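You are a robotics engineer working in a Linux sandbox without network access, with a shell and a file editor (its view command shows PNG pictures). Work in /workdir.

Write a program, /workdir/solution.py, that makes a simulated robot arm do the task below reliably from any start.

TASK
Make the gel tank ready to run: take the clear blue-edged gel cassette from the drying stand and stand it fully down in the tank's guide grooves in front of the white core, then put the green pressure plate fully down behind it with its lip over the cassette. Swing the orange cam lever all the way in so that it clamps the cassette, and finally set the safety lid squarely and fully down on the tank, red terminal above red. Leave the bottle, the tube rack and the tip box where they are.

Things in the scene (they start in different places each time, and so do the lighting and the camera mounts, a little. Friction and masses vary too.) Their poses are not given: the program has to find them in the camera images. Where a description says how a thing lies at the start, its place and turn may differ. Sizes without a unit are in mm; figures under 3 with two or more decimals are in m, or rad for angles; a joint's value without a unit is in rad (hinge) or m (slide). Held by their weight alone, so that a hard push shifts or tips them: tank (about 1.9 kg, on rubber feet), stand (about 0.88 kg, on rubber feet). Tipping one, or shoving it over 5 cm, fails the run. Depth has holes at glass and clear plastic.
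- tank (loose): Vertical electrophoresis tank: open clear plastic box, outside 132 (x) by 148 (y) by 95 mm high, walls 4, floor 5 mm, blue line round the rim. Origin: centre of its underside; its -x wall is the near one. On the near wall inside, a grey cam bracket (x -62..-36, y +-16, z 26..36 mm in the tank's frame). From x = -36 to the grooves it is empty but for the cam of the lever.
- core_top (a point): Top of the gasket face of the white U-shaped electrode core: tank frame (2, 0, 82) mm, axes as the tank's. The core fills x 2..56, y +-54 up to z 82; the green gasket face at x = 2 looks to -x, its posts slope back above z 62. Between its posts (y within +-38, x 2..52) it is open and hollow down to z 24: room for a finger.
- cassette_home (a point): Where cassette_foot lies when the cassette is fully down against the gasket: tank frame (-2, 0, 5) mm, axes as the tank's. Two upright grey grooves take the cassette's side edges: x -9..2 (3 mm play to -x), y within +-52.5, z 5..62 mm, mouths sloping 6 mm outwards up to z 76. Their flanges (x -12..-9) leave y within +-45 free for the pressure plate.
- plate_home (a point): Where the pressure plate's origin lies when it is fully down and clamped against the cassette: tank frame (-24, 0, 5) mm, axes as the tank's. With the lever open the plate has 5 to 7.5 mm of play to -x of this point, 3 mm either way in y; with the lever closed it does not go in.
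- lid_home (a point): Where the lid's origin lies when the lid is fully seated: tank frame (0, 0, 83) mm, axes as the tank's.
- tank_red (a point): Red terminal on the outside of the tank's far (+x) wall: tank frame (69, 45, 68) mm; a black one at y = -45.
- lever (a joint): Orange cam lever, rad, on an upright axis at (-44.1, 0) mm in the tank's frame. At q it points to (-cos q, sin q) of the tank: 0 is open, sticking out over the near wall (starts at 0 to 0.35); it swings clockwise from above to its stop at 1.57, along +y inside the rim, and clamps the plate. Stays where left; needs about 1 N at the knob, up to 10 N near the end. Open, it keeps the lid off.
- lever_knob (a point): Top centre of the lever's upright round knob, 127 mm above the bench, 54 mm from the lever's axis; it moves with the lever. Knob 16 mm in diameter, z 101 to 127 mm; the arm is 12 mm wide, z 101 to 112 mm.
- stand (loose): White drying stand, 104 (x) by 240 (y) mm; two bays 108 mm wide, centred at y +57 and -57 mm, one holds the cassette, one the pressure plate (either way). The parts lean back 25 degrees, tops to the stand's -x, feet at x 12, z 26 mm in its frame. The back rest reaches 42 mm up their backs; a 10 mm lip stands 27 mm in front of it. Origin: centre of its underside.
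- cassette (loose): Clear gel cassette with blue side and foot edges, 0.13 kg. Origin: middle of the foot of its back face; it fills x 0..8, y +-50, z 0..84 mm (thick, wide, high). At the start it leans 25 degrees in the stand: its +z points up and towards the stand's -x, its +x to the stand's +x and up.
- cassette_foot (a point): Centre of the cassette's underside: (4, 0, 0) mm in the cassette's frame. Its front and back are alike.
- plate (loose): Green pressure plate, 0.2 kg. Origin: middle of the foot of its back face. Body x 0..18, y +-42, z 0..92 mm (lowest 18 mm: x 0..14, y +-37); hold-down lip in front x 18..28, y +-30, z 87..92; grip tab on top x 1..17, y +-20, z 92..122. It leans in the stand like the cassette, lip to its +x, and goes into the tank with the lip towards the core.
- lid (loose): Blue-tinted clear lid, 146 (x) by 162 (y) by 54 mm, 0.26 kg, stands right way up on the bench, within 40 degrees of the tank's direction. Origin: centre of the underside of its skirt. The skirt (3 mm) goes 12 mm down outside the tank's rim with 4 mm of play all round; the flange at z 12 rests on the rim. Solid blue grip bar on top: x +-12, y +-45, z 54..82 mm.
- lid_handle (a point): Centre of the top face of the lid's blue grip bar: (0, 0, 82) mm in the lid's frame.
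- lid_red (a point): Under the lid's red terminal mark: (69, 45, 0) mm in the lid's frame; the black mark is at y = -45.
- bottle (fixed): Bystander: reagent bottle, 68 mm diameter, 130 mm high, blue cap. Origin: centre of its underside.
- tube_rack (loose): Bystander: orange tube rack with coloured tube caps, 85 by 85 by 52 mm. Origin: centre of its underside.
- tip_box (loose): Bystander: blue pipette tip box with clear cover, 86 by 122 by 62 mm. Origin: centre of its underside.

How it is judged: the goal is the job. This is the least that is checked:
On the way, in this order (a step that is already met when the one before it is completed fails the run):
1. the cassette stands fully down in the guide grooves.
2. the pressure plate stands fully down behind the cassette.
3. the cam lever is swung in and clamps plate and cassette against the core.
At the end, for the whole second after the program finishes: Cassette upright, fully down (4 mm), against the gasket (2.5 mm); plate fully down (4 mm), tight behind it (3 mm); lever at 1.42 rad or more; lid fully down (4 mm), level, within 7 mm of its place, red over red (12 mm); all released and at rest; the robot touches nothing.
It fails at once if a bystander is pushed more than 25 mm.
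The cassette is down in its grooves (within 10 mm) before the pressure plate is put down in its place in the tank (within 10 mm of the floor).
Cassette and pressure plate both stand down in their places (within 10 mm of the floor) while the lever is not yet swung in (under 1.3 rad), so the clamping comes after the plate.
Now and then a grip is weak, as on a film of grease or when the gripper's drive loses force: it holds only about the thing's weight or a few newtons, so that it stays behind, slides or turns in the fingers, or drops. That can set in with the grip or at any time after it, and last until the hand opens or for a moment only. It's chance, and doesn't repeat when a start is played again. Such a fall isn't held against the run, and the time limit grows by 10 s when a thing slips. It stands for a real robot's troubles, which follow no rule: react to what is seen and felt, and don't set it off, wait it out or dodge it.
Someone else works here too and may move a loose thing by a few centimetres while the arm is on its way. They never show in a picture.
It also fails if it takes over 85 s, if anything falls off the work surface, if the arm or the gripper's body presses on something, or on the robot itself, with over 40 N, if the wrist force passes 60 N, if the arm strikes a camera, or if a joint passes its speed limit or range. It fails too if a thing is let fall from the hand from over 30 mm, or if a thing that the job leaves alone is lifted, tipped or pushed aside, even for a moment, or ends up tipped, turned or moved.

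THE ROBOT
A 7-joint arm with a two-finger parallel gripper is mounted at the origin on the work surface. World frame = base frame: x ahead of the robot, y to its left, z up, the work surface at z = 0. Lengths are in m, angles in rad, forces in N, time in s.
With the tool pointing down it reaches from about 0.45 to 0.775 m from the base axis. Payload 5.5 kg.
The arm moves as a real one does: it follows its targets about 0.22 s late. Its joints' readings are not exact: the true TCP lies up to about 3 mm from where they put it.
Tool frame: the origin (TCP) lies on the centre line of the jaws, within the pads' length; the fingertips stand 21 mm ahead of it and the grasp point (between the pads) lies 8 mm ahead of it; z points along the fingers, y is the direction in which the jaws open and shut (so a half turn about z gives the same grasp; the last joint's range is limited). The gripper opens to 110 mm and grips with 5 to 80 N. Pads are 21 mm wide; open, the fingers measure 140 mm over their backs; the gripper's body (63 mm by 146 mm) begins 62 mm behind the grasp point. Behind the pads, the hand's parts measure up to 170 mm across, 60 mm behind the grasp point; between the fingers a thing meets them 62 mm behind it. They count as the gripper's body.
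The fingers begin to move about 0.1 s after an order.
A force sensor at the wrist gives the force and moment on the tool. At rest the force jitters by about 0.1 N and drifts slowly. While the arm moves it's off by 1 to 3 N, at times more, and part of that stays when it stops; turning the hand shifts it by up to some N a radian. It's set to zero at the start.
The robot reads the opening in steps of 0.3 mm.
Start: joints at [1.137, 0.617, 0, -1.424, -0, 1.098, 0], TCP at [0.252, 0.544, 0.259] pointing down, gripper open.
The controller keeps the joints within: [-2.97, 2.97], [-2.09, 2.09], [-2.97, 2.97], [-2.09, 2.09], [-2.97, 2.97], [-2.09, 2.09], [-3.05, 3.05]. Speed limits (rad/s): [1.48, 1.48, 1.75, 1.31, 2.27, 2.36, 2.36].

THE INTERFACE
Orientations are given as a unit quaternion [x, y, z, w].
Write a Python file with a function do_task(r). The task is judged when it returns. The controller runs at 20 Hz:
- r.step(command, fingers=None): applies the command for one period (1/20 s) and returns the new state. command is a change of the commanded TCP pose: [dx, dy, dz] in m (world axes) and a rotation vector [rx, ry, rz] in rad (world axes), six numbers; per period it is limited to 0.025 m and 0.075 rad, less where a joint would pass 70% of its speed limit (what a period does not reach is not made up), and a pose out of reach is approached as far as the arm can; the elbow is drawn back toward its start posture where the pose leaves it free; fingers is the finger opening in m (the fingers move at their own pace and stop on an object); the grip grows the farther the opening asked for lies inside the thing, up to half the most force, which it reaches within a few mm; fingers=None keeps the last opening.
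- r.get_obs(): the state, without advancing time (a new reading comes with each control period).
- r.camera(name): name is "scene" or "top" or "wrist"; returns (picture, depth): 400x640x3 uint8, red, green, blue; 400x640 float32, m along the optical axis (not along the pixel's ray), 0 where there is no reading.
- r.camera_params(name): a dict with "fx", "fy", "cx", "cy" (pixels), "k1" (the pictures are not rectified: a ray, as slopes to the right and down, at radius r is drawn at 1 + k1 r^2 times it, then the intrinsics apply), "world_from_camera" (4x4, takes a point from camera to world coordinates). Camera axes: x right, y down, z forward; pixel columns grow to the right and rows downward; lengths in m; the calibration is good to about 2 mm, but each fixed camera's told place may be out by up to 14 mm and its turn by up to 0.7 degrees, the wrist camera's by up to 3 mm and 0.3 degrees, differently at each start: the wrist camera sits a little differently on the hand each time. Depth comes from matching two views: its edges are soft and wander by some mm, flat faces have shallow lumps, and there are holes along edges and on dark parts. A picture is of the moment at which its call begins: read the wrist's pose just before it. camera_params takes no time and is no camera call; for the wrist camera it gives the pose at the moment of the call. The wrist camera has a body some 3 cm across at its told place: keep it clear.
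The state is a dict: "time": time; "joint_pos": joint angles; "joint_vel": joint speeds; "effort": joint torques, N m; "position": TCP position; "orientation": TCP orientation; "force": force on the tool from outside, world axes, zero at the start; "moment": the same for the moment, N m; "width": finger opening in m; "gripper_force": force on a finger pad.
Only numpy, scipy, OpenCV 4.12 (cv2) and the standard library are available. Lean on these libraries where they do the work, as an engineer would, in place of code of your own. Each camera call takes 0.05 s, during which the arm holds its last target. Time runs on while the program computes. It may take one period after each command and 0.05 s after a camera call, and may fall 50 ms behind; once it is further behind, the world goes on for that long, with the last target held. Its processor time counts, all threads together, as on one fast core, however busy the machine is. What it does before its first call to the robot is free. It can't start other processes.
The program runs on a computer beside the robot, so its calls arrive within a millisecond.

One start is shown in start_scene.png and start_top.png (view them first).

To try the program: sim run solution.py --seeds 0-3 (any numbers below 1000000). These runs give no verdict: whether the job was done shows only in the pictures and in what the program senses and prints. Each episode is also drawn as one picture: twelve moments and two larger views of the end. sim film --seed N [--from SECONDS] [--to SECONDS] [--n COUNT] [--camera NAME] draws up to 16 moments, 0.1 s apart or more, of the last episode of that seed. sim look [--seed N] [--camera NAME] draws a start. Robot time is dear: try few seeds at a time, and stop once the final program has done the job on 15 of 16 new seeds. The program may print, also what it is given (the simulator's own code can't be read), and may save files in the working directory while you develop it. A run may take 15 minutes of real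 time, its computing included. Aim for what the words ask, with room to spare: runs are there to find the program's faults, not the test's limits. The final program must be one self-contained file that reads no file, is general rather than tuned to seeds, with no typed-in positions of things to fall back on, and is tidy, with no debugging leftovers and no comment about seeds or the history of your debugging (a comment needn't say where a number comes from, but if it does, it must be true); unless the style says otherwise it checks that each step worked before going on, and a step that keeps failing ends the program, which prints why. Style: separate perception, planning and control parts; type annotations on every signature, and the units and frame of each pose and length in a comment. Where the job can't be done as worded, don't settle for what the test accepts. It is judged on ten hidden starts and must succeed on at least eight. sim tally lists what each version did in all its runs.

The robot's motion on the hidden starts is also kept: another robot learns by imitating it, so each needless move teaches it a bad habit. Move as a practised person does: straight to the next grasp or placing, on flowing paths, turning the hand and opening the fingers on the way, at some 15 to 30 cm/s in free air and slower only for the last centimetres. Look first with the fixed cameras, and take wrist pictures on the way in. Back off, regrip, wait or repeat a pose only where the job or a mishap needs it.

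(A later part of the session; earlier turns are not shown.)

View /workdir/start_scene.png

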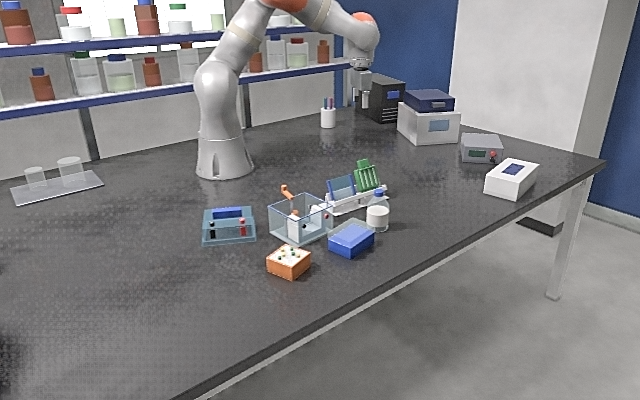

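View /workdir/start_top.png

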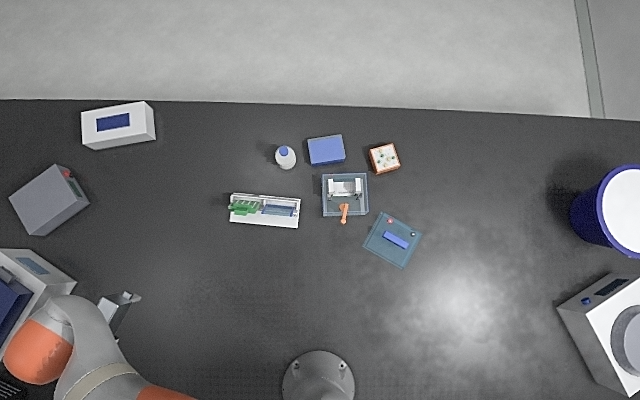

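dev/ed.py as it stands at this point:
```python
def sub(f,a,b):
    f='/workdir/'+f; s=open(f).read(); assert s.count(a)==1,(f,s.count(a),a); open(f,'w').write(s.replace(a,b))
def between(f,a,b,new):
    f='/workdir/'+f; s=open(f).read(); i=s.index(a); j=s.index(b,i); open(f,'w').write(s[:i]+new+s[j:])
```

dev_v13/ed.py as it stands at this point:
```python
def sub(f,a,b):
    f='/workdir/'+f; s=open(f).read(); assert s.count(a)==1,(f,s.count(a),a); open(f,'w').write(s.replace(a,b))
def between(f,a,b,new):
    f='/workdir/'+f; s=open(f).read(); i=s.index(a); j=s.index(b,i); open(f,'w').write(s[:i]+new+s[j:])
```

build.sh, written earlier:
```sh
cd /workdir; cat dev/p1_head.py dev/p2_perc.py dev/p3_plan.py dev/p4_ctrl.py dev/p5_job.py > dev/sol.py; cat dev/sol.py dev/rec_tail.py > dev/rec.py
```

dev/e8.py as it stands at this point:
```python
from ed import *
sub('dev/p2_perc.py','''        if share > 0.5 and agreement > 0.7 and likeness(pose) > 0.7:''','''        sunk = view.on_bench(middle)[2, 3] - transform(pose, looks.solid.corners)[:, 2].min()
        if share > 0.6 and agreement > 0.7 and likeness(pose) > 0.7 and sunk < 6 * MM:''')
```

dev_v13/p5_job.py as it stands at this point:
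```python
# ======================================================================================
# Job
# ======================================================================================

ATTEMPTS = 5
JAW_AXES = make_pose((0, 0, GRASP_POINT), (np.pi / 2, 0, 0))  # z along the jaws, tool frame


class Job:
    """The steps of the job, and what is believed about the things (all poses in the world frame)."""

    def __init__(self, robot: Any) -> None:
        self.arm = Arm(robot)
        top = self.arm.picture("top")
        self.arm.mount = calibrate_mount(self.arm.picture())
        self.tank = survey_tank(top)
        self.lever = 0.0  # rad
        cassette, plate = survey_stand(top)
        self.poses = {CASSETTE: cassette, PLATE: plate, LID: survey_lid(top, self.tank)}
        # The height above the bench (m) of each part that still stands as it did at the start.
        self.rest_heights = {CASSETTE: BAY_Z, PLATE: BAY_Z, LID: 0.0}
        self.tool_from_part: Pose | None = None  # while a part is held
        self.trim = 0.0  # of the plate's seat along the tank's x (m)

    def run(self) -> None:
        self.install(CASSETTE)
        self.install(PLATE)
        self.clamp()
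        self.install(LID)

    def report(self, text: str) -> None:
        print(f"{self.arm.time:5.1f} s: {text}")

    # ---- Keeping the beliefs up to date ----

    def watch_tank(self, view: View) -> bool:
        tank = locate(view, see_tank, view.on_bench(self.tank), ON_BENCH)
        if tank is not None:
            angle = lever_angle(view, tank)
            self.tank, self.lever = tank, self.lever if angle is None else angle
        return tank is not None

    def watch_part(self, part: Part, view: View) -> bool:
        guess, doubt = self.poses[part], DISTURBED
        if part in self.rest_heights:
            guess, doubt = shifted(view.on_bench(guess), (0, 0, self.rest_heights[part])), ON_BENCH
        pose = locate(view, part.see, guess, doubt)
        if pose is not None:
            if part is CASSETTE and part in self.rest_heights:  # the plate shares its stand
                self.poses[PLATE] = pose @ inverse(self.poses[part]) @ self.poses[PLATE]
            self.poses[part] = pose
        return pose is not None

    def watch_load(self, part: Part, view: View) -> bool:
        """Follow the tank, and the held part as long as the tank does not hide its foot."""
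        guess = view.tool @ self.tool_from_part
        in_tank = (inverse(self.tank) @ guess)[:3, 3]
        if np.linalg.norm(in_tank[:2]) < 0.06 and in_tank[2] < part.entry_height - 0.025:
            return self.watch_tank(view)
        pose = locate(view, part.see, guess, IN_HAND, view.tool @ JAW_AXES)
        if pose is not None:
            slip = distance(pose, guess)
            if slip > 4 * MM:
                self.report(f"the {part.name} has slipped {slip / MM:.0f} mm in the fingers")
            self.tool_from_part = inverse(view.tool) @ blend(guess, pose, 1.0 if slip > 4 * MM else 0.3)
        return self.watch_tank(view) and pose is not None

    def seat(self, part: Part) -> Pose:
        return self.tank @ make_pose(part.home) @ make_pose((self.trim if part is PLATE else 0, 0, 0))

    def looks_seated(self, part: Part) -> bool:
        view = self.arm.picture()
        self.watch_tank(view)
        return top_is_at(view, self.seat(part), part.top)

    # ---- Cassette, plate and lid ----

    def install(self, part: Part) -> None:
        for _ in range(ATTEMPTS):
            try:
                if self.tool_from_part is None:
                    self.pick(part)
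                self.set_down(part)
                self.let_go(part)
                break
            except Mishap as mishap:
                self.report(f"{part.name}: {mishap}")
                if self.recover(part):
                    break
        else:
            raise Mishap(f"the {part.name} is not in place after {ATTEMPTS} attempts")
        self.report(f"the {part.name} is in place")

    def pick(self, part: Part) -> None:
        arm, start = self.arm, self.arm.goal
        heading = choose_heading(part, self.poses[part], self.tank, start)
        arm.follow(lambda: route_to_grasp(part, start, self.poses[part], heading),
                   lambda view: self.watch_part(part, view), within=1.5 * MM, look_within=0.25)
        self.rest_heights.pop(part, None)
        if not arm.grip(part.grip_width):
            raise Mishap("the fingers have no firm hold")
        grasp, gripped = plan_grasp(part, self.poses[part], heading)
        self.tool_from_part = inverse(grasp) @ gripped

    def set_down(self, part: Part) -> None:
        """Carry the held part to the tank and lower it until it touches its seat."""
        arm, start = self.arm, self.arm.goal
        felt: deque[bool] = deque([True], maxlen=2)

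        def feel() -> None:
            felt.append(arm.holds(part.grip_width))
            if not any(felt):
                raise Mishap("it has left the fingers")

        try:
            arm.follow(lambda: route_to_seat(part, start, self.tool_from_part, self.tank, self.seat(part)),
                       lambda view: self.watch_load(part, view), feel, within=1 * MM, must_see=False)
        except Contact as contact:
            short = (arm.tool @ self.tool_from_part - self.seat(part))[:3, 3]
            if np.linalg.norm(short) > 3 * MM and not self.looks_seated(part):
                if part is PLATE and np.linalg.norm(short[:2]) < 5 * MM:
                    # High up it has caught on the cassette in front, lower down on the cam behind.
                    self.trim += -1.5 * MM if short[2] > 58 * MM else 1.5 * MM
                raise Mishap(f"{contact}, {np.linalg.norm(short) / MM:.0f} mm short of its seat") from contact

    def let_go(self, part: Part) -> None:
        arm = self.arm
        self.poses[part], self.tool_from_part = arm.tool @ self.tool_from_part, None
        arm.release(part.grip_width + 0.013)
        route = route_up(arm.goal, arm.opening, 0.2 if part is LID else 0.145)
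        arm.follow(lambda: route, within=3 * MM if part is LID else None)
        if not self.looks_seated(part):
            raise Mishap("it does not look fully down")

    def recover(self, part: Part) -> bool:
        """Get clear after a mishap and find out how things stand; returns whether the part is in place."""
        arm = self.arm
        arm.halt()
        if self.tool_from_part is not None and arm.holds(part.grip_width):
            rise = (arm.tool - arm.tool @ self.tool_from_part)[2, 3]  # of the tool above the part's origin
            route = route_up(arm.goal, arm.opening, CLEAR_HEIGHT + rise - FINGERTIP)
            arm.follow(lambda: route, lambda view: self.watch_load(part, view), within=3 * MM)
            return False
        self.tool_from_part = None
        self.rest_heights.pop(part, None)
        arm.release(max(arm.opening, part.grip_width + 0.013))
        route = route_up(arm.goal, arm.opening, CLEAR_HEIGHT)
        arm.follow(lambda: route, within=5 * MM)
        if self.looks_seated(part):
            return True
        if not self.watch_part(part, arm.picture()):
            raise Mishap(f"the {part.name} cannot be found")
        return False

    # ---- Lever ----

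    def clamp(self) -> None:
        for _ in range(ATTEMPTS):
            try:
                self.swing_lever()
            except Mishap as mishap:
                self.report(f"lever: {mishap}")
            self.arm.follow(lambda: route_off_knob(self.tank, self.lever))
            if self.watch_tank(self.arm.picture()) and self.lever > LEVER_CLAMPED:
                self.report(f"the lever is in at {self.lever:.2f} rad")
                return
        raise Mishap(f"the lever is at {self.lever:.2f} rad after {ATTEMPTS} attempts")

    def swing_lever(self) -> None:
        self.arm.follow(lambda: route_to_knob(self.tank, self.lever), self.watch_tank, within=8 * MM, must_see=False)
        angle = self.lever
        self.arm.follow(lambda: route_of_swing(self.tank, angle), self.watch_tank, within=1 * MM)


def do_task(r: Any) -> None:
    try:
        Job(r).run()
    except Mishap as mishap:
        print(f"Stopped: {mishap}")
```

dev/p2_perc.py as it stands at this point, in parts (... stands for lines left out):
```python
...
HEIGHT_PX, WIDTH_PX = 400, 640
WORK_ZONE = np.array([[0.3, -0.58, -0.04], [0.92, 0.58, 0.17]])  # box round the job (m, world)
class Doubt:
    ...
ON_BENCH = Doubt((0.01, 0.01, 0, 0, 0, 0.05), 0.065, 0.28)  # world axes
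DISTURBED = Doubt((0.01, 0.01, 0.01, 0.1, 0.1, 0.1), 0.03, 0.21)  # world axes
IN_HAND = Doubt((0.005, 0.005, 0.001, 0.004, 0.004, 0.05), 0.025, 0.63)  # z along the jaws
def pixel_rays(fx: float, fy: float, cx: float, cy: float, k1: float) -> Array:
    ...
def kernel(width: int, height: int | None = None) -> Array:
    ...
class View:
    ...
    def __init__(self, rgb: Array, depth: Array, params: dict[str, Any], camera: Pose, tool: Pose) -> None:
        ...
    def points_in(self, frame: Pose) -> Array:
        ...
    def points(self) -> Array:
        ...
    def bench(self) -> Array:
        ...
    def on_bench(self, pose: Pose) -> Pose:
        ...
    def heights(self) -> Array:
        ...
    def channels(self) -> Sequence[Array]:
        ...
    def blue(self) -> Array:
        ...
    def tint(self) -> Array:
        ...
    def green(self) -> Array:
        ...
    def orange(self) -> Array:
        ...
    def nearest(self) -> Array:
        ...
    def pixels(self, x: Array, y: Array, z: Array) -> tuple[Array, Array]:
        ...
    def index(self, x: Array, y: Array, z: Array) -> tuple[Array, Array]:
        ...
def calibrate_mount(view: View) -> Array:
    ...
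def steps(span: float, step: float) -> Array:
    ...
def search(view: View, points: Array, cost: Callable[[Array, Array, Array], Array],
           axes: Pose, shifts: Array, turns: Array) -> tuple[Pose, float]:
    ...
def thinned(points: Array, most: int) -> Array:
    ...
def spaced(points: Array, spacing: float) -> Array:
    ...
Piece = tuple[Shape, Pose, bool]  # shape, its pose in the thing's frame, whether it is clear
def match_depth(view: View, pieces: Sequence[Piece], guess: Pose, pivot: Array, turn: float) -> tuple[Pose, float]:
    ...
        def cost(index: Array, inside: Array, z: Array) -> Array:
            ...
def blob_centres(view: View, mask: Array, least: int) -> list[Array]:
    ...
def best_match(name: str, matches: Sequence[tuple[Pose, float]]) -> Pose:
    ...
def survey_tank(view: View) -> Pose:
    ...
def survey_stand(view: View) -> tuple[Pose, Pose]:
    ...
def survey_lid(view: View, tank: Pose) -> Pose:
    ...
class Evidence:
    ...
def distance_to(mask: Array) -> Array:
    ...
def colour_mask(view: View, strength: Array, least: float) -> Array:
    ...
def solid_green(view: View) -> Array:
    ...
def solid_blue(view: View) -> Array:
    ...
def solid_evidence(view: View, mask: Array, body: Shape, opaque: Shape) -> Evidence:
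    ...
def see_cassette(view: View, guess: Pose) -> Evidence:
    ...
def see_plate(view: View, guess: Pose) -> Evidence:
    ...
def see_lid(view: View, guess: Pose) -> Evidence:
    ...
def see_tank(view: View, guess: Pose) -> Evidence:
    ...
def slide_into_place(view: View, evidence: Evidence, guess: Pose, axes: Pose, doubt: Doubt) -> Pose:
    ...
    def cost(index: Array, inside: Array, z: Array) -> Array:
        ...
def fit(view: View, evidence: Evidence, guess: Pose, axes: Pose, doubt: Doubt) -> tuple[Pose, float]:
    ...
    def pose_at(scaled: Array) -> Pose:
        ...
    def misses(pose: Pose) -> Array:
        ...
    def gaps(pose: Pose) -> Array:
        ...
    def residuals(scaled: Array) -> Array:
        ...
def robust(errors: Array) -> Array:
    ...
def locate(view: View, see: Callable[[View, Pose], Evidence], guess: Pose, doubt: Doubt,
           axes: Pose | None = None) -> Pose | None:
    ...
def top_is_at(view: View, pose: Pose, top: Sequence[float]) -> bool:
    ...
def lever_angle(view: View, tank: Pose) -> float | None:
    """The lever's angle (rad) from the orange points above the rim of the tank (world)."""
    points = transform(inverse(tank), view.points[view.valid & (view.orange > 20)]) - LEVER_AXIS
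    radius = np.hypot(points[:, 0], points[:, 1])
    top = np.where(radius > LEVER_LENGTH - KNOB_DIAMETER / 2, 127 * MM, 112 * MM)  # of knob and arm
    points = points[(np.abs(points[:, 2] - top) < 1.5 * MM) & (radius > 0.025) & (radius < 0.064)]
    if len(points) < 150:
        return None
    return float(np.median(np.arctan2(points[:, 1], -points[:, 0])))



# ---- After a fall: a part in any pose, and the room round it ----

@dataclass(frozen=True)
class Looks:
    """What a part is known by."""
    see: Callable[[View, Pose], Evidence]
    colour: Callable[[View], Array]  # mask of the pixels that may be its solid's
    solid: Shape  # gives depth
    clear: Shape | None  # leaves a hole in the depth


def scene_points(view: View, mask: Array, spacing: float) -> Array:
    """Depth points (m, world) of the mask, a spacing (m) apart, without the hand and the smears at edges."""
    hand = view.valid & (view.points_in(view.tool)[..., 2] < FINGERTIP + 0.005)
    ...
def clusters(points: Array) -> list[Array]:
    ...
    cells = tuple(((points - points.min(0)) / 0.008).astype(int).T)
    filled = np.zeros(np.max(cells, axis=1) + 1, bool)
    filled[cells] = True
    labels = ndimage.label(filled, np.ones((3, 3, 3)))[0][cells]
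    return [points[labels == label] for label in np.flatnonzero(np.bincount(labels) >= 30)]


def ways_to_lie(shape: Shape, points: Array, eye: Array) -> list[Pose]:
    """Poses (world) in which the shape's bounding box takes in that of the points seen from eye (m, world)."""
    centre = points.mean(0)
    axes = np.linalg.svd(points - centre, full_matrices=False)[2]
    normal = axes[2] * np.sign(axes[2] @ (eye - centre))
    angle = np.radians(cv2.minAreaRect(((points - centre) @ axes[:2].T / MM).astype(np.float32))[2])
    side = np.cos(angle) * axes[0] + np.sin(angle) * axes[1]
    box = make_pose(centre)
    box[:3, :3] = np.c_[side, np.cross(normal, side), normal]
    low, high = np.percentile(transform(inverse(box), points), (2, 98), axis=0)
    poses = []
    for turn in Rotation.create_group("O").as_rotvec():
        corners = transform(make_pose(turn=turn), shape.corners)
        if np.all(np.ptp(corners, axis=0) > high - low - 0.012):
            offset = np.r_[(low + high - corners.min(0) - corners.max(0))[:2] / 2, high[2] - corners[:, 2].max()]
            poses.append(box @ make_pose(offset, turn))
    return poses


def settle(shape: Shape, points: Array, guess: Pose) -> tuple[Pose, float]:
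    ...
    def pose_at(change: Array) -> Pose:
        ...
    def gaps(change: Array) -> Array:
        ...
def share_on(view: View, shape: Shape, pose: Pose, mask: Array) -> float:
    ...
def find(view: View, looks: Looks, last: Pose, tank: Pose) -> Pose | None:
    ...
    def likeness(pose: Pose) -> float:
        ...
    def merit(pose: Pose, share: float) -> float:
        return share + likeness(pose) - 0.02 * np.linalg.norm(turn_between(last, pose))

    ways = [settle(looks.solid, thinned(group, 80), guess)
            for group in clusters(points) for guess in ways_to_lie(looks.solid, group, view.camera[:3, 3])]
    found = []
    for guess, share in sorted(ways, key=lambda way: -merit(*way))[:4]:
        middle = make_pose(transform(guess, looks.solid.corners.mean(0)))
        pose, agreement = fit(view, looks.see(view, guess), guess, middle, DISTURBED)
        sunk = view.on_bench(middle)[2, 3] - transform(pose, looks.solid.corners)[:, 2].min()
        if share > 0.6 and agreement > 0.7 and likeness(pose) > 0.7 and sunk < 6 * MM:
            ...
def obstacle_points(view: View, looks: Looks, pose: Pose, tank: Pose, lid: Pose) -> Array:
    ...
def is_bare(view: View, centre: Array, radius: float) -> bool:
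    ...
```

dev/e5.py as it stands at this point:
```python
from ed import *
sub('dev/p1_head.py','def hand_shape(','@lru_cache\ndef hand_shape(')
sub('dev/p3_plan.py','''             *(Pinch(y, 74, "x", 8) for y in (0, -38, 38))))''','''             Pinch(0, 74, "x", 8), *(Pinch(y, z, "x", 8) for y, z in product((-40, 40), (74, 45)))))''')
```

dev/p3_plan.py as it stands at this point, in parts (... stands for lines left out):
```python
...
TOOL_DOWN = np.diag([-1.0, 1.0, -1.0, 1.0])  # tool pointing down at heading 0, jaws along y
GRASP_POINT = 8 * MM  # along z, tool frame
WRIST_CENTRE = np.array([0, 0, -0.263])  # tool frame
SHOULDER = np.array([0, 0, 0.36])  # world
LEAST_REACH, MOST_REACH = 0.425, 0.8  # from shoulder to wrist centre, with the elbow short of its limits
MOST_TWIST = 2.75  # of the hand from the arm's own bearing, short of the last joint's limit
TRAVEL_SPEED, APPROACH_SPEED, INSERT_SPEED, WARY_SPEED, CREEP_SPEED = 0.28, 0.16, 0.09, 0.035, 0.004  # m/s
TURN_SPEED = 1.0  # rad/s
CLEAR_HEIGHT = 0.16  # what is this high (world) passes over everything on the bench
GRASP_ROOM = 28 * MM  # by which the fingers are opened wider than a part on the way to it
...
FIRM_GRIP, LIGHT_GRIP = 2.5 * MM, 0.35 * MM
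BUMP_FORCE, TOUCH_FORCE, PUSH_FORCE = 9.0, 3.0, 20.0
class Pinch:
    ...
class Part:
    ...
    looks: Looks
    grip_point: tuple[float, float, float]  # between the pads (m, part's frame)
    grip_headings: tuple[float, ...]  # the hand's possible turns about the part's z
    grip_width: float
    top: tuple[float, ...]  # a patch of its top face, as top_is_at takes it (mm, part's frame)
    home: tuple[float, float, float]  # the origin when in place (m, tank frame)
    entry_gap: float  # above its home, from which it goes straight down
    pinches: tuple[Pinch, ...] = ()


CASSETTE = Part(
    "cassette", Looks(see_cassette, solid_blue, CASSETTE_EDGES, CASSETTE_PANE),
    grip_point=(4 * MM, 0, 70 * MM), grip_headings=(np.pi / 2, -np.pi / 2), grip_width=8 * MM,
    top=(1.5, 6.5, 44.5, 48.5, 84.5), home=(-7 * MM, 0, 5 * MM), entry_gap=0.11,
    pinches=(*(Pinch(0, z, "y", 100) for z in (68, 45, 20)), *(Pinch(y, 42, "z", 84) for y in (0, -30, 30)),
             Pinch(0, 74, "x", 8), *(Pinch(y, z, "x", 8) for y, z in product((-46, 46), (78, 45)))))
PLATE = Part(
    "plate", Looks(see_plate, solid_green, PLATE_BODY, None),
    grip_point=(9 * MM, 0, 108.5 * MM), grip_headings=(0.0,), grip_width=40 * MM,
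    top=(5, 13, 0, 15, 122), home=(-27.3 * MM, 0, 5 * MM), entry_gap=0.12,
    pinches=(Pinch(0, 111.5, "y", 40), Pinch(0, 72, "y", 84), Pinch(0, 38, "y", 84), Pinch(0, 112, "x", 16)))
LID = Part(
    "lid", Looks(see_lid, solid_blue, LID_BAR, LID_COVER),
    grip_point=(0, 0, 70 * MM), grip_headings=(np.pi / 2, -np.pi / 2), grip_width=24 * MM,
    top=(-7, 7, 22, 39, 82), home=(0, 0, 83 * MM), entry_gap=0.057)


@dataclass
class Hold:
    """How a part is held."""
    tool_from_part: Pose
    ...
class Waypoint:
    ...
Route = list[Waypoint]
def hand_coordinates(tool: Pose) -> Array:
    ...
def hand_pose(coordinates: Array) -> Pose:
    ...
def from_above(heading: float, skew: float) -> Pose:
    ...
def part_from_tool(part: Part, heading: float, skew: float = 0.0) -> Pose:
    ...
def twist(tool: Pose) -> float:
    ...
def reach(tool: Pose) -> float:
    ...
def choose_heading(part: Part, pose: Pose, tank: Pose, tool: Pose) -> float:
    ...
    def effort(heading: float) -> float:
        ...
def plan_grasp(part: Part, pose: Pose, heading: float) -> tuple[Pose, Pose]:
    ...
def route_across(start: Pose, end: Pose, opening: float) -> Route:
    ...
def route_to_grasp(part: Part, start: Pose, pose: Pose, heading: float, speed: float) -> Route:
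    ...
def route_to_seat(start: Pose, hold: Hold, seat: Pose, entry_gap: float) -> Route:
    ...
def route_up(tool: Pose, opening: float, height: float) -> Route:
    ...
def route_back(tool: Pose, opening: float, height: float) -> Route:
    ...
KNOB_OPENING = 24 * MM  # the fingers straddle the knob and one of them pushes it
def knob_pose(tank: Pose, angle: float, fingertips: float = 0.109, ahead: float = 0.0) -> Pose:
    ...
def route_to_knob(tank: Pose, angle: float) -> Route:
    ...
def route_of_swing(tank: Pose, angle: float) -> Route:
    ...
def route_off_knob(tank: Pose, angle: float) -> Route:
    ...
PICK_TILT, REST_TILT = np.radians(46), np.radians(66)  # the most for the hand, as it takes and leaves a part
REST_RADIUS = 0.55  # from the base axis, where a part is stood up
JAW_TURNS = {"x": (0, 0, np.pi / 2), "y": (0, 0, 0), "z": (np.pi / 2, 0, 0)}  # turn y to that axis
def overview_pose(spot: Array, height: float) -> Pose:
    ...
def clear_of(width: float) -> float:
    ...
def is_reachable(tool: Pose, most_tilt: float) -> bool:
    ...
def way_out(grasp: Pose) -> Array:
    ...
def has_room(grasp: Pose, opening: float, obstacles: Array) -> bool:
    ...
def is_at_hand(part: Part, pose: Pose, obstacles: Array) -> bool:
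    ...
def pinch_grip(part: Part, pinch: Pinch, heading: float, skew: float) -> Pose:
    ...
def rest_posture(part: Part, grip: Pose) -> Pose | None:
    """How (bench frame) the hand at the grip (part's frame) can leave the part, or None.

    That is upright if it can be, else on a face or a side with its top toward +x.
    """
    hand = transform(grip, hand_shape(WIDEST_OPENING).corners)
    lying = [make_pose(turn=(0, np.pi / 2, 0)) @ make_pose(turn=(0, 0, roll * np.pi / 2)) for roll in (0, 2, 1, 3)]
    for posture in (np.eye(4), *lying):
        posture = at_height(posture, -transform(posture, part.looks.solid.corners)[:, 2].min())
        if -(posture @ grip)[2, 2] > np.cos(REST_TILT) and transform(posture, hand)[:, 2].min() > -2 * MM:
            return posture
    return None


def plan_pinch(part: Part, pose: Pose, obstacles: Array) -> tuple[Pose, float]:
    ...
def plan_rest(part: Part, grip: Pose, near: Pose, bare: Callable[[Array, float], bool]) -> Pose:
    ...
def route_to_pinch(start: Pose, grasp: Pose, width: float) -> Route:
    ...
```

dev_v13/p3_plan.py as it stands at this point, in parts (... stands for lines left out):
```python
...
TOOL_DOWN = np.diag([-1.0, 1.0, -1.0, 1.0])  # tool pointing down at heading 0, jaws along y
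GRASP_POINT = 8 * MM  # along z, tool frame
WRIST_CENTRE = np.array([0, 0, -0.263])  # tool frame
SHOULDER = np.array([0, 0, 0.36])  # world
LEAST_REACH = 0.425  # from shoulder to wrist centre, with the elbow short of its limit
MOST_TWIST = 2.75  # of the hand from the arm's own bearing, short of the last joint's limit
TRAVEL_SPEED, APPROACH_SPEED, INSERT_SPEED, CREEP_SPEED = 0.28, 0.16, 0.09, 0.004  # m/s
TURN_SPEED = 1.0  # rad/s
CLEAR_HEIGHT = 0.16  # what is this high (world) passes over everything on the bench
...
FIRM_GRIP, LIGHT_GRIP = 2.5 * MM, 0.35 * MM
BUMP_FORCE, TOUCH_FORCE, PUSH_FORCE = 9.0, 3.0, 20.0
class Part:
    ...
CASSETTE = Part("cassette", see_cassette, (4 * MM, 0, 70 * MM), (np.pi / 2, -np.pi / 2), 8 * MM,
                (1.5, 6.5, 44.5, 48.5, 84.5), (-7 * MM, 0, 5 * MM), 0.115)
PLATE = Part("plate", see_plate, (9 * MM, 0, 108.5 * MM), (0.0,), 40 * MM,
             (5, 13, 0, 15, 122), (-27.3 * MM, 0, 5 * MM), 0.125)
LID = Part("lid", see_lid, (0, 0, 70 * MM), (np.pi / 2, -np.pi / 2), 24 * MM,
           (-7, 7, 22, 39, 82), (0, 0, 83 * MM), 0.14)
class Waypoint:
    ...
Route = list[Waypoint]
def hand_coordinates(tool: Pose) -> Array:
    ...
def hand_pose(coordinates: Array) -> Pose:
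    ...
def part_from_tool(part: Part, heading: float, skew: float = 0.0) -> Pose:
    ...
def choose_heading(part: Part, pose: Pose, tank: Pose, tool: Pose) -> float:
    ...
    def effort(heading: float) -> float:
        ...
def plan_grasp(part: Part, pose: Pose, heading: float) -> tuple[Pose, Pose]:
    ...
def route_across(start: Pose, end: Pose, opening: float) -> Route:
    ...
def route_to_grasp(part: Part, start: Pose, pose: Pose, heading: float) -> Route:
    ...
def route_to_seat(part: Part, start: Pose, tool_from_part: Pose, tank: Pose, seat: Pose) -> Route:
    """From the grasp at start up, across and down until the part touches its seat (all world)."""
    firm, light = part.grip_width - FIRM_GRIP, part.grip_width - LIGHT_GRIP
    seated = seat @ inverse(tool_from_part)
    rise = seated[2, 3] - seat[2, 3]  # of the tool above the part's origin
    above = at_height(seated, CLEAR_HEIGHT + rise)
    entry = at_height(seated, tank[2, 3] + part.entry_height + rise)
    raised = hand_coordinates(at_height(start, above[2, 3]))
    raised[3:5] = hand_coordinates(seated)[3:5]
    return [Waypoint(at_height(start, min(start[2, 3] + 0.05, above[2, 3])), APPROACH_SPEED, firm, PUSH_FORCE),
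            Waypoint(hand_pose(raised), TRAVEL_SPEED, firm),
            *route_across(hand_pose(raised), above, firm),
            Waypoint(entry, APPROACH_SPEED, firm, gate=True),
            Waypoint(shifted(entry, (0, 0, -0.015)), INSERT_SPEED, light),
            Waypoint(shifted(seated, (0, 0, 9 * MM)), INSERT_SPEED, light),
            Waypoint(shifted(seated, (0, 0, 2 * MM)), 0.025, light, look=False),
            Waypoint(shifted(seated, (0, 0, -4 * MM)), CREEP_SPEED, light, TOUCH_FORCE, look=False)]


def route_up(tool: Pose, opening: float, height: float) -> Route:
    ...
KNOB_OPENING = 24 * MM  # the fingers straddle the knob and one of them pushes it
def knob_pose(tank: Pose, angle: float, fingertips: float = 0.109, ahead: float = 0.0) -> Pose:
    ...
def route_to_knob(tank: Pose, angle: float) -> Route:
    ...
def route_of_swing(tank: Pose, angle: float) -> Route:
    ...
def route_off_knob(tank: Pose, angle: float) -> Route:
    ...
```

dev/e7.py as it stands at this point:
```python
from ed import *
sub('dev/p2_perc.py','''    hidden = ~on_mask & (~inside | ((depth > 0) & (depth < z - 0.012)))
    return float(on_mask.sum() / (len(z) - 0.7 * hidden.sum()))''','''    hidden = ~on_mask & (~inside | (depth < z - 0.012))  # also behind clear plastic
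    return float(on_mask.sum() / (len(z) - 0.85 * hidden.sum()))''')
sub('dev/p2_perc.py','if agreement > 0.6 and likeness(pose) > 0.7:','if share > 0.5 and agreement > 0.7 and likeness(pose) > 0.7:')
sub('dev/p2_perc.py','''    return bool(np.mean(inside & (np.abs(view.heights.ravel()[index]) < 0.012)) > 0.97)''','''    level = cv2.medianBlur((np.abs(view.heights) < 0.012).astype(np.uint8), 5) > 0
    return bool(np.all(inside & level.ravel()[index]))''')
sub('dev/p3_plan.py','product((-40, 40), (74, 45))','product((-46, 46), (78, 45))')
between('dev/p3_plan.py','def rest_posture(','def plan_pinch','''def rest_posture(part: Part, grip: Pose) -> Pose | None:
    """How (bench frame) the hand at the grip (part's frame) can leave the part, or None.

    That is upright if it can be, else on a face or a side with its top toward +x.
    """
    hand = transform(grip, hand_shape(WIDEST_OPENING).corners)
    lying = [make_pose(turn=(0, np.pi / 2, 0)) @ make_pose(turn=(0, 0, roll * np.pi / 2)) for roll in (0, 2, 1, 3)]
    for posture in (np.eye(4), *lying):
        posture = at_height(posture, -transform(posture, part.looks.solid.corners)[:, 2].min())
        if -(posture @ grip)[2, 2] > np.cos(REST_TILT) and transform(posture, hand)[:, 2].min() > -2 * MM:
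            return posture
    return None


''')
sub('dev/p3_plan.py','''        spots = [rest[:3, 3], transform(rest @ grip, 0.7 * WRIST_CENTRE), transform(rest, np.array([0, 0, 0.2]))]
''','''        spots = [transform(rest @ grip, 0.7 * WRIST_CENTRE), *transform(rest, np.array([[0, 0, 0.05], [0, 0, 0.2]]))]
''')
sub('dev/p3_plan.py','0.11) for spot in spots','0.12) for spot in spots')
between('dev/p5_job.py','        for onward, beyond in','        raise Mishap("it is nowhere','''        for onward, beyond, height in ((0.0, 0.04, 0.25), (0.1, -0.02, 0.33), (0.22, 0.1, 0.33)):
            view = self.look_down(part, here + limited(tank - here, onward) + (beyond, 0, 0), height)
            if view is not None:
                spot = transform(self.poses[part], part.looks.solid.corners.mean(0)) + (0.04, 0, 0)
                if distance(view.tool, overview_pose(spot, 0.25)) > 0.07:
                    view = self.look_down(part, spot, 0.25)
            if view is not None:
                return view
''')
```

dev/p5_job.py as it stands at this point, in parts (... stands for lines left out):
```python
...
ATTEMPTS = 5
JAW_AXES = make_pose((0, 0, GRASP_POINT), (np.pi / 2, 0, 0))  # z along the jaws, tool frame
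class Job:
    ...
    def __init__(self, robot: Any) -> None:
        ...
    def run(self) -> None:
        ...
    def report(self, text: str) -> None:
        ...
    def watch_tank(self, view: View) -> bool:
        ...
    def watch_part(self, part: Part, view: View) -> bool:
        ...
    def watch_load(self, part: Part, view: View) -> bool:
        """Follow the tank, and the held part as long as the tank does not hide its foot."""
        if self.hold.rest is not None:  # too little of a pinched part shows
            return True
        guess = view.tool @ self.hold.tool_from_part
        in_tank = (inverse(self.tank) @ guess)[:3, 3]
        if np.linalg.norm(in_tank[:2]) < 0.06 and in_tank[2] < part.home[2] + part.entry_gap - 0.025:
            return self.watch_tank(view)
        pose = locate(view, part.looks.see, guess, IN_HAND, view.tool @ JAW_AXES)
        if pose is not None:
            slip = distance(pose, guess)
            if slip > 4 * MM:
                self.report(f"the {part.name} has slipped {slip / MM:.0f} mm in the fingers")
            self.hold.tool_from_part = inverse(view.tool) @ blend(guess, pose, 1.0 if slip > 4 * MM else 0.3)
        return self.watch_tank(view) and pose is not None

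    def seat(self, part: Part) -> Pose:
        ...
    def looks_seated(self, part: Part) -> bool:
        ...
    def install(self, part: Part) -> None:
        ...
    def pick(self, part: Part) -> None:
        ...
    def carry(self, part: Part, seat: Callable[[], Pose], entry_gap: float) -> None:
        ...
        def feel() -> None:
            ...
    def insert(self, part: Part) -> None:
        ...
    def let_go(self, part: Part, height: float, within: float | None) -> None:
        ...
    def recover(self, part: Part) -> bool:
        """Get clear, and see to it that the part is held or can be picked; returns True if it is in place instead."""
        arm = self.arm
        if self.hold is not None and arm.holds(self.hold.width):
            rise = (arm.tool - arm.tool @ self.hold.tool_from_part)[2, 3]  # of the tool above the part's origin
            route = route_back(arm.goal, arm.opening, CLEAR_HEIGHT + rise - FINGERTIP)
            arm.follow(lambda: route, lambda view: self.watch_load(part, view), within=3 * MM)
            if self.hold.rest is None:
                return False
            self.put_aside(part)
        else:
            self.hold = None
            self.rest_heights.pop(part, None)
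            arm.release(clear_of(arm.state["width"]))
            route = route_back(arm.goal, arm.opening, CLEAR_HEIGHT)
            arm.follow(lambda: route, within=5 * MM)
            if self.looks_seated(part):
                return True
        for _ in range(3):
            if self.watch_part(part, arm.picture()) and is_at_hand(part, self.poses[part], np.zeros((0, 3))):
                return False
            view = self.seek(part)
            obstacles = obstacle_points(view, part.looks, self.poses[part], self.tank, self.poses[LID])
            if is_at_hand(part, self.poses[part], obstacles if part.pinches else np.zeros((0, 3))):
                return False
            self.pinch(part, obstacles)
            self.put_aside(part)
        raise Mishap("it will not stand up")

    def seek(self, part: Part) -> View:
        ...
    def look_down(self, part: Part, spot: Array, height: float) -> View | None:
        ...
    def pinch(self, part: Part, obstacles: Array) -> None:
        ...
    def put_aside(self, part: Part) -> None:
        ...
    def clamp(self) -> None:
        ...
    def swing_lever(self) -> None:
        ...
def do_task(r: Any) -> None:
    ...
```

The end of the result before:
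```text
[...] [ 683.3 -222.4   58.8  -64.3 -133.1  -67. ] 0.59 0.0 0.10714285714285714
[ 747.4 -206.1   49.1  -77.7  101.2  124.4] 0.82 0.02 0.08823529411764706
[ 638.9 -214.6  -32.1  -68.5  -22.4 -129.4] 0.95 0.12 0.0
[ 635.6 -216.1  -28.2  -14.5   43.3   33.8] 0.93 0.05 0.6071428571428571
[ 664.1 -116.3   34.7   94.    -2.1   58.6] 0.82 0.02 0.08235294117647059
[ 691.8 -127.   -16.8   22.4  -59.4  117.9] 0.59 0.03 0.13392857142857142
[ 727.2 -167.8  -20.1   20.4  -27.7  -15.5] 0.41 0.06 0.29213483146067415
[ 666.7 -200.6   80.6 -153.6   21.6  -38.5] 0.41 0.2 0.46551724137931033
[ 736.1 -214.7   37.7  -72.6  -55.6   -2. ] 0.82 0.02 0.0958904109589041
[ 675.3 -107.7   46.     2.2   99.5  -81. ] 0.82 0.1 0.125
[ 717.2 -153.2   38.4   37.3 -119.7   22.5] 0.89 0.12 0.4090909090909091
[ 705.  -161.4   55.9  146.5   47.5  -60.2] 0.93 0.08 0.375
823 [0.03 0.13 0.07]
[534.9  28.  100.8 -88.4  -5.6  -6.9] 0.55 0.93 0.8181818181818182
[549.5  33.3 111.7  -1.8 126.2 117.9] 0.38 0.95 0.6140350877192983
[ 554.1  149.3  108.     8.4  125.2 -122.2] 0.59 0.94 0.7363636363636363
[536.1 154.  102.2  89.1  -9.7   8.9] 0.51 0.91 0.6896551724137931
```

```bash
cd /workdir/dev; cat > e9.py <<'E'
from ed import *
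sub('dev/p2_perc.py','''  # z along the jaws
''','''  # z along the jaws
IN_PINCH = Doubt(IN_HAND.spread, 0.005, 0.07)  # narrow, since little of a pinched part may show
''')
between('dev/p2_perc.py','def ways_to_lie(','    side = np.cos','''def main_face(points: Array) -> Array:
    """Those of the points (m) that lie in the plane that holds the most."""
    a, b, c = np.random.default_rng(0).choice(points, (3, 80))
    normals = np.cross(b - a, c - a)
    near = np.abs(points @ normals.T - np.sum(a * normals, axis=1)) < 1.5 * MM * np.linalg.norm(normals, axis=1)
    return points[near[:, near.sum(0).argmax()]]


def ways_to_lie(shape: Shape, points: Array, eye: Array) -> list[Pose]:
    """Poses (world) in which the shape's bounding box takes in that of the points seen from eye (m, world)."""
    face = main_face(points)
    centre = face.mean(0)
    axes = np.linalg.svd(face - centre, full_matrices=False)[2]
    normal = axes[2] * np.sign(axes[2] @ (eye - centre))
    angle = np.radians(cv2.minAreaRect(((points - centre) @ axes[:2].T / MM).astype(np.float32))[2])
''')
sub('dev/p2_perc.py','''    clear: Shape | None  # leaves a hole in the depth
''','''    clear: Shape | None  # leaves a hole in the depth

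    def lowest(self, pose: Pose) -> float:
        """Height (m) of the part's lowest point at the pose, in the pose's parent frame."""
        return min(transform(pose, shape.corners)[:, 2].min() for shape in (self.solid, self.clear) if shape)
''')
sub('dev/p2_perc.py','transform(pose, looks.solid.corners)[:, 2].min()\n        if share','looks.lowest(pose)\n        if share')
sub('dev/p2_perc.py','sunk < 6 * MM','sunk < 10 * MM')
sub('dev/p3_plan.py','-transform(posture, part.looks.solid.corners)[:, 2].min())','-part.looks.lowest(posture))')
sub('dev/p3_plan.py','entry_gap=0.057)','entry_gap=0.057,\n    pinches=(Pinch(0, 75, "x", 24),))')
sub('dev/p3_plan.py','pinches: tuple[Pinch, ...] = ()','pinches: tuple[Pinch, ...]')
sub('dev/p3_plan.py','(0, 0, -4 * MM)), CREEP_SPEED','(0, 0, -7 * MM)), CREEP_SPEED')
sub('dev/p5_job.py','''        if self.hold.rest is not None:  # too little of a pinched part shows
            return True
''','')
sub('dev/p5_job.py','guess, IN_HAND, view.tool','guess, IN_HAND if self.hold.rest is None else IN_PINCH, view.tool')
sub('dev/p5_job.py','''feel, within=1 * MM, must_see=False)
''','''feel, within=1 * MM, must_see=False)
        arm.halt()
''')
sub('dev/p5_job.py','obstacles if part.pinches else np.zeros((0, 3))','obstacles')
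between('dev/p5_job.py','        for _ in range(3):\n            if self.watch_part','            view = self.seek','''        for _ in range(ATTEMPTS):
            if self.watch_part(part, arm.picture()) and is_at_hand(part, self.poses[part], np.zeros((0, 3))):
                return False
''')
sub('dev/p5_job.py','it will not stand up','it keeps falling over')
E
python3 e9.py; sh build.sh; cd ..;  python3 dev/fo.py 3 931d 2f16 kad99 k978b k931d k7618 6c3d | cut -c1-190; sed -n '/    def install/,/# ---- Lever/p' dev/p5_job.py
```

```text
931d 16.50 plate None 0.55 
931d 17.71 plate (array([549., 100.,  84.]), array([-0.01,  0.84,  0.55])) 0.34 5005 at hand False [  9.  -2. 120.] [ 0.    0.26 -0.97] 0.016 [ 420.7 -354.3    0.    -0.    -0.  -130.1] 0.24
931d 18.88 plate None 0.46 
931d 20.03 plate None 0.55 
931d 21.77 plate None 0.42 
931d 22.90 plate (array([548., 100.,  84.]), array([-0.01,  0.83,  0.56])) 0.61 5157 at hand False [  9.  -2. 120.] [ 0.    0.26 -0.97] 0.016 [ 420.7 -354.3    0.    -0.    -0.  -130.1] 0.19
931d 23.91 plate None 0.44 
931d 25.16 plate None 0.23 
931d 27.02 plate None 0.01 
931d 27.98 plate (array([548., 100.,  84.]), array([-0.02,  0.83,  0.55])) 0.44 4975 at hand False [  9.  -2. 120.] [ 0.    0.26 -0.97] 0.016 [ 420.7 -354.3    0.    -0.    -0.  -130.1] 0.13
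931d 29.02 plate None 0.49 
931d 30.49 plate None 0.23 
931d 32.32 plate None 0.01 
931d 33.22 plate None 0.3 
931d 34.23 plate None 0.23 
2f16 16.80 plate (array([535.,  -7.,  98.]), array([0.86, 0.48, 0.17])) 0.15 3587 at hand False [ -4.   0. 118.] [ 0.61  0.   -0.79] 0.04 [ 453.9 -310.6    0.     0.     0.    55.6] 0.15
2f16 30.08 plate (array([ 511., -227.,   10.]), array([0.56, 0.81, 0.14])) 0.16 4116 at hand False [-6.  0. 43.] [ 0.79  0.   -0.61] 0.084 [ 453.9 -310.6    0.     0.     0.    55.6] 0.19
2f16 31.06 plate (array([ 511., -228.,   10.]), array([0.56, 0.81, 0.14])) 0.18 4136 at hand False [-6.  0. 43.] [ 0.79  0.   -0.61] 0.084 [ 453.9 -310.6    0.     0.     0.    55.6] 0.18
2f16 63.77 lid (array([449., 113., 105.]), array([-0.46,  0.63,  0.62])) 0.39 3559 at hand False [-0. -1. 83.] [ 0.    0.13 -0.99] 0.024 [525.4 162.5   0.    0.    0.  -72.8] 0.09
2f16 64.77 lid (array([450., 112., 104.]), array([-0.48,  0.64,  0.6 ])) 0.18 3088 at hand False [-0. -1. 83.] [ 0.    0.13 -0.99] 0.024 [525.4 162.5   0.    0.    0.  -72.8] 0.07
2f16 66.44 lid (array([450., 112., 104.]), array([-0.47,  0.63,  0.61])) 0.24 3053 at hand False [-0. -1. 83.] [ 0.    0.13 -0.99] 0.024 [525.4 162.5   0.    0.    0.  -72.8] 0.06
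2f16 68.09 lid (array([449., 113., 105.]), array([-0.46,  0.64,  0.62])) 0.29 3153 at hand False [-0. -1. 83.] [ 0.    0.13 -0.99] 0.024 [525.4 162.5   0.    0.    0.  -72.8] 0.06
2f16 69.06 lid (array([450., 112., 104.]), array([-0.49,  0.63,  0.61])) 0.17 3072 at hand False [-0. -1. 83.] [ 0.    0.13 -0.99] 0.024 [525.4 162.5   0.    0.    0.  -72.8] 0.07
2f16 70.67 lid (array([448., 111., 104.]), array([0.7 , 0.71, 0.08])) 0.32 2851 at hand False [-0. -8. 75.] [ 0.  1. -0.] 0.024 [ 482.7 -263.7   81.   -28.4 -111.2  111.2] 0.1
kad99 9.48 cassette (array([585.,  34.,  54.]), array([-0.57, -0.82,  0.01])) 0.64 4559 at hand False [ 4. 52. 51.] [-0.   -0.71 -0.71] 0.008 [341.9 430.8   0.    0.    0.  -38.4] 0.44
kad99 10.77 cassette (array([572.,  12.,  55.]), array([ 0.58,  0.81, -0.  ])) 0.65 3507 at hand False [  4. -52.  84.] [ 0.    0.71 -0.71] 0.008 [ 341.9 -430.8    0.     0.     0.   -51.6] 
kad99 12.38 cassette (array([572.,  12.,  55.]), array([ 0.58,  0.82, -0.01])) 0.33 3544 at hand False [  4. -52.  83.] [ 0.    0.79 -0.61] 0.008 [ 341.9 -430.8    0.     0.     0.   -51.6] 
kad99 13.01 cassette (array([574.,  12.,  54.]), array([0.59, 0.81, 0.  ])) 0.34 3413 at hand False [  4. -52.  84.] [ 0.    0.71 -0.71] 0.008 [ 341.9 -430.8    0.     0.     0.   -51.6] 0.3
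kad99 14.72 cassette (array([572.,  12.,  55.]), array([ 0.58,  0.81, -0.01])) 0.49 3433 at hand False [  4. -52.  83.] [ 0.    0.79 -0.61] 0.008 [ 341.9 -430.8    0.     0.     0.   -51.6] 
kad99 15.42 cassette (array([572.,  12.,  54.]), array([ 0.58,  0.81, -0.  ])) 0.38 3419 at hand False [  4. -52.  84.] [ 0.    0.71 -0.71] 0.008 [ 341.9 -430.8    0.     0.     0.   -51.6] 
kad99 16.99 cassette (array([574.,  12.,  54.]), array([ 0.58,  0.81, -0.  ])) 0.4 3447 at hand False [  4. -52.  84.] [ 0.    0.71 -0.71] 0.008 [ 341.9 -430.8    0.     0.     0.   -51.6] 0
kad99 17.53 cassette None 0.49 
k978b 10.25 cassette (array([ 578., -248.,    5.]), array([-0.1 ,  0.99, -0.07])) 0.15 2218 at hand False [-16.   0.  73.] [ 0.79  0.   -0.61] 0.1 [ 383.2 -394.5    0.     0.     0.    44.2]
k978b 11.25 cassette (array([ 579., -247.,    5.]), array([-0.11,  0.99, -0.06])) 0.19 2246 at hand False [-16.   0.  73.] [ 0.79  0.   -0.61] 0.1 [ 383.2 -394.5    0.     0.     0.    44.2]
k978b 13.70 cassette None 0.24 
k978b 15.54 cassette None 0.5 
k978b 18.07 cassette (array([ 578., -248.,    5.]), array([-0.11,  0.99, -0.07])) 0.37 2282 at hand False [-16.   0.  73.] [ 0.79  0.   -0.61] 0.1 [ 383.2 -394.5    0.     0.     0.    44.2]
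k978b 21.43 cassette (array([ 578., -248.,    5.]), array([-0.11,  0.99, -0.07])) 0.48 2373 at hand False [-16.   0.  73.] [ 0.79  0.   -0.61] 0.1 [ 383.2 -394.5    0.     0.     0.    44.2]
k978b 22.62 cassette (array([ 579., -247.,    5.]), array([-0.11,  0.99, -0.07])) 0.18 2259 at hand False [-16.   0.  73.] [ 0.79  0.   -0.61] 0.1 [ 383.2 -394.5    0.     0.     0.    44.2]
k978b 25.06 cassette None 0.51 
k978b 27.42 cassette (array([ 579., -247.,    5.]), array([-0.11,  0.99, -0.06])) 0.16 2243 at hand False [-16.   0.  73.] [ 0.79  0.   -0.61] 0.1 [ 383.2 -394.5    0.     0.     0.    44.2]
k978b 31.02 cassette None 0.4 
k978b 32.20 cassette (array([ 579., -247.,    5.]), array([-0.12,  0.99, -0.07])) 0.15 2282 at hand False [-16.   0.  73.] [ 0.79  0.   -0.61] 0.1 [ 383.2 -394.5    0.     0.     0.    44.2]
k931d 9.40 cassette (array([524.,  55.,  52.]), array([ 0.25,  0.97, -0.  ])) 0.33 5166 at hand False [  4. -54.  78.] [ 0.  1. -0.] 0.008 [ 453.9 -310.6   50.   -33.3 -107.7  107.7] 0.5
k931d 10.53 cassette None 0.56 
k931d 12.70 cassette (array([523.,  55.,  52.]), array([ 0.23,  0.97, -0.  ])) 0.25 4967 at hand False [  4. -54.  78.] [ 0.  1. -0.] 0.008 [ 453.9 -310.6   50.   -33.3 -107.7  107.7] 0.47
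k931d 13.87 cassette None 0.19 
k931d 15.97 cassette (array([516.,  63.,  75.]), array([-0.31,  0.06, -0.95])) 0.37 4997 at hand False [22.  0. 14.] [-0.61  0.    0.79] 0.1 [ 297.2 -462.8    0.2   25.6  -87.3   25.6] 0.37
k931d 17.02 cassette (array([523.,  55.,  52.]), array([ 0.23,  0.97, -0.01])) 0.34 4604 at hand False [  4. -54.  78.] [ 0.  1. -0.] 0.008 [ 453.9 -310.6   50.   -33.3 -107.7  107.7] 0.48
k931d 19.27 cassette None 0.41 
k931d 20.45 cassette None 0.31 
k7618 8.17 cassette (array([564.,  98.,   1.]), array([ 1.  , -0.06, -0.  ])) 0.62 4136 at hand False [-14.   0.  68.] [ 1.  0. -0.] 0.1 [482.7 263.7   8.2 -89.8  53.3  89.8] 0.29
k7618 9.28 cassette (array([564.,  98.,   2.]), array([ 1.  , -0.06, -0.  ])) 0.36 3814 at hand False [-14.   0.  68.] [ 1.  0. -0.] 0.1 [482.7 263.7   8.2 -89.8  53.3  89.8] 0.35
6c3d 15.60 plate (array([486., -34., 115.]), array([-0.99, -0.14, -0.05])) 0.5 4789 at hand False [ 22.   0. 112.] [-1.  0. -0.] 0.04 [453.9 310.6   0.  -43.4 -82.2 -43.4] 0.14
6c3d 16.70 plate (array([485., -34., 114.]), array([-0.99, -0.13, -0.04])) 0.18 4550 at hand False [22.  0. 72.] [-1.  0. -0.] 0.084 [453.9 310.6   0.  -43.4 -82.2 -43.4] 0.15
6c3d 29.05 plate (array([417., 362.,  10.]), array([-0.57,  0.82, -0.01])) 0.24 2480 at hand False [ 23.   0. 117.] [-0.71  0.   -0.71] 0.04 [420.7 354.3   0.    0.    0.  130.1] 0.14
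6c3d 66.45 lid None 0.34 
6c3d 67.48 lid None 0.02 
6c3d 68.48 lid None 0.25 
6c3d 70.39 lid None 0.31 
6c3d 71.42 lid None 0.24 
6c3d 72.47 lid None 0.34 
6c3d 74.45 lid None 0.3 
6c3d 75.58 lid None 0.37 
6c3d 76.58 lid None 0.27 
6c3d 78.44 lid None 0.29 
6c3d 79.47 lid None 0.51 
6c3d 80.62 lid None 0.32 
    def install(self, part: Part) -> None:
        for attempt in range(ATTEMPTS):
            try:
                if attempt == 0 or not self.recover(part):
                    if self.hold is None:
                        self.pick(part)
                    self.insert(part)
                self.report(f"the {part.name} is in place")
                return
            except Mishap as mishap:
                self.arm.halt()
                self.report(f"{part.name}: {mishap}")
        raise Mishap(f"the {part.name} is not in place after {ATTEMPTS} attempts")

    def pick(self, part: Part) -> None:
        arm, start = self.arm, self.arm.goal
        heading = choose_heading(part, self.poses[part], self.tank, start)
        speed = INSERT_SPEED if part in self.rest_heights else WARY_SPEED
        arm.follow(lambda: route_to_grasp(part, start, self.poses[part], heading, speed),
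                   lambda view: self.watch_part(part, view), within=1.5 * MM, look_within=0.25)
        self.rest_heights.pop(part, None)
        if not arm.grip(part.grip_width):
            raise Mishap("the fingers have no firm hold")
        grasp, gripped = plan_grasp(part, self.poses[part], heading)
        self.hold = Hold(inverse(grasp) @ gripped, part.grip_width)

    def carry(self, part: Part, seat: Callable[[], Pose], entry_gap: float) -> None:
        """Carry the held part to a seat (world) and down through the entry gap (m); raises Contact on touching."""
        arm, start, hold = self.arm, self.arm.goal, self.hold
        felt: deque[bool] = deque([True], maxlen=2)

        def feel() -> None:
            felt.append(arm.holds(hold.width))
            if not any(felt):
                raise Mishap("it has left the fingers")

        arm.follow(lambda: route_to_seat(start, hold, seat(), entry_gap),
                   lambda view: self.watch_load(part, view), feel, within=1 * MM, must_see=False)
        arm.halt()

    def insert(self, part: Part) -> None:
        """Set the held part on its seat in the tank, let go and check it."""
        try:
            self.carry(part, lambda: self.seat(part), part.entry_gap)
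        except Contact as contact:
            short = (self.arm.tool @ self.hold.tool_from_part - self.seat(part))[:3, 3]
            if np.linalg.norm(short) > 3 * MM and not self.looks_seated(part):
                if part is PLATE and np.linalg.norm(short[:2]) < 5 * MM:
                    # High up it has caught on the cassette in front, lower down on the cam behind.
                    self.trim += -1.5 * MM if short[2] > 58 * MM else 1.5 * MM
                raise Mishap(f"{contact}, {np.linalg.norm(short) / MM:.0f} mm short of its seat") from contact
        self.let_go(part, 0.2 if part is LID else 0.145, within=3 * MM if part is LID else None)
        if not self.looks_seated(part):
            raise Mishap("it does not look fully down")

    def let_go(self, part: Part, height: float, within: float | None) -> None:
        """Open the fingers and lift their tips to the height (m, world); within is as for Arm.follow."""
        arm, hold = self.arm, self.hold
        self.poses[part], self.hold = arm.tool @ hold.tool_from_part, None
        arm.release(clear_of(hold.width))
        route = route_up(arm.goal, arm.opening, height)
        arm.follow(lambda: route, within=within)

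    # ---- After a mishap ----

    def recover(self, part: Part) -> bool:
        """Get clear, and see to it that the part is held or can be picked; returns True if it is in place instead."""
        arm = self.arm
        if self.hold is not None and arm.holds(self.hold.width):
            rise = (arm.tool - arm.tool @ self.hold.tool_from_part)[2, 3]  # of the tool above the part's origin
            route = route_back(arm.goal, arm.opening, CLEAR_HEIGHT + rise - FINGERTIP)
            arm.follow(lambda: route, lambda view: self.watch_load(part, view), within=3 * MM)
            if self.hold.rest is None:
                return False
            self.put_aside(part)
        else:
            self.hold = None
            self.rest_heights.pop(part, None)
            arm.release(clear_of(arm.state["width"]))
            route = route_back(arm.goal, arm.opening, CLEAR_HEIGHT)
            arm.follow(lambda: route, within=5 * MM)
            if self.looks_seated(part):
                return True
        for _ in range(ATTEMPTS):
            if self.watch_part(part, arm.picture()) and is_at_hand(part, self.poses[part], np.zeros((0, 3))):
                return False
            view = self.seek(part)
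            obstacles = obstacle_points(view, part.looks, self.poses[part], self.tank, self.poses[LID])
            if is_at_hand(part, self.poses[part], obstacles):
                return False
            self.pinch(part, obstacles)
            self.put_aside(part)
        raise Mishap("it keeps falling over")

    def seek(self, part: Part) -> View:
        """Find the part wherever it has fallen; returns the picture that shows it."""
        here, tank = self.arm.tool[:3, 3], self.tank[:3, 3]
        # A fall carries it on toward the tank. The hand keeps beyond it, so as not to see it edge-on.
        for onward, beyond, height in ((0.0, 0.04, 0.25), (0.1, -0.02, 0.33), (0.22, 0.1, 0.33)):
            view = self.look_down(part, here + limited(tank - here, onward) + (beyond, 0, 0), height)
            if view is not None:
                spot = transform(self.poses[part], part.looks.solid.corners.mean(0)) + (0.04, 0, 0)
                if distance(view.tool, overview_pose(spot, 0.25)) > 0.07:
                    view = self.look_down(part, spot, 0.25)
            if view is not None:
                return view
        raise Mishap("it is nowhere to be seen")

    def look_down(self, part: Part, spot: Array, height: float) -> View | None:
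        """Look for the part from the height over the spot (m, world); returns the picture if it shows it."""
        route = route_across(self.arm.goal, overview_pose(spot, height), WIDEST_OPENING)
        self.arm.follow(lambda: route, within=5 * MM)
        view = self.arm.picture()
        self.watch_tank(view)
        pose = find(view, part.looks, self.poses[part], self.tank)
        if pose is None:
            return None
        self.poses[part] = pose
        return view

    def pinch(self, part: Part, obstacles: Array) -> None:
        """Grip a fallen part amid the obstacles (points; m, world) so that it can be stood up."""
        arm, start = self.arm, self.arm.goal
        self.report(f"the {part.name} has to be stood up")
        grip, width = plan_pinch(part, self.poses[part], obstacles)
        rest = plan_rest(part, grip, self.poses[part], lambda centre, radius: is_bare(self.overview, centre, radius))
        try:
            arm.follow(lambda: route_to_pinch(start, self.poses[part] @ grip, width),
                       lambda view: self.watch_part(part, view), within=0.5 * MM, must_see=False)
        except Contact:
            if distance(arm.tool, self.poses[part] @ grip) > 3 * MM:
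                raise
        if not arm.grip(width):
            raise Mishap("the fingers have no firm hold")
        self.hold = Hold(inverse(arm.tool) @ self.poses[part], width, rest)

    def put_aside(self, part: Part) -> None:
        rest = self.hold.rest
        try:
            self.carry(part, lambda: rest, 0.035)
        except Contact:
            if distance(self.arm.tool @ self.hold.tool_from_part, rest) > 0.012:
                raise
        self.let_go(part, CLEAR_HEIGHT + 0.02, within=5 * MM)

    # ---- Lever ----
```

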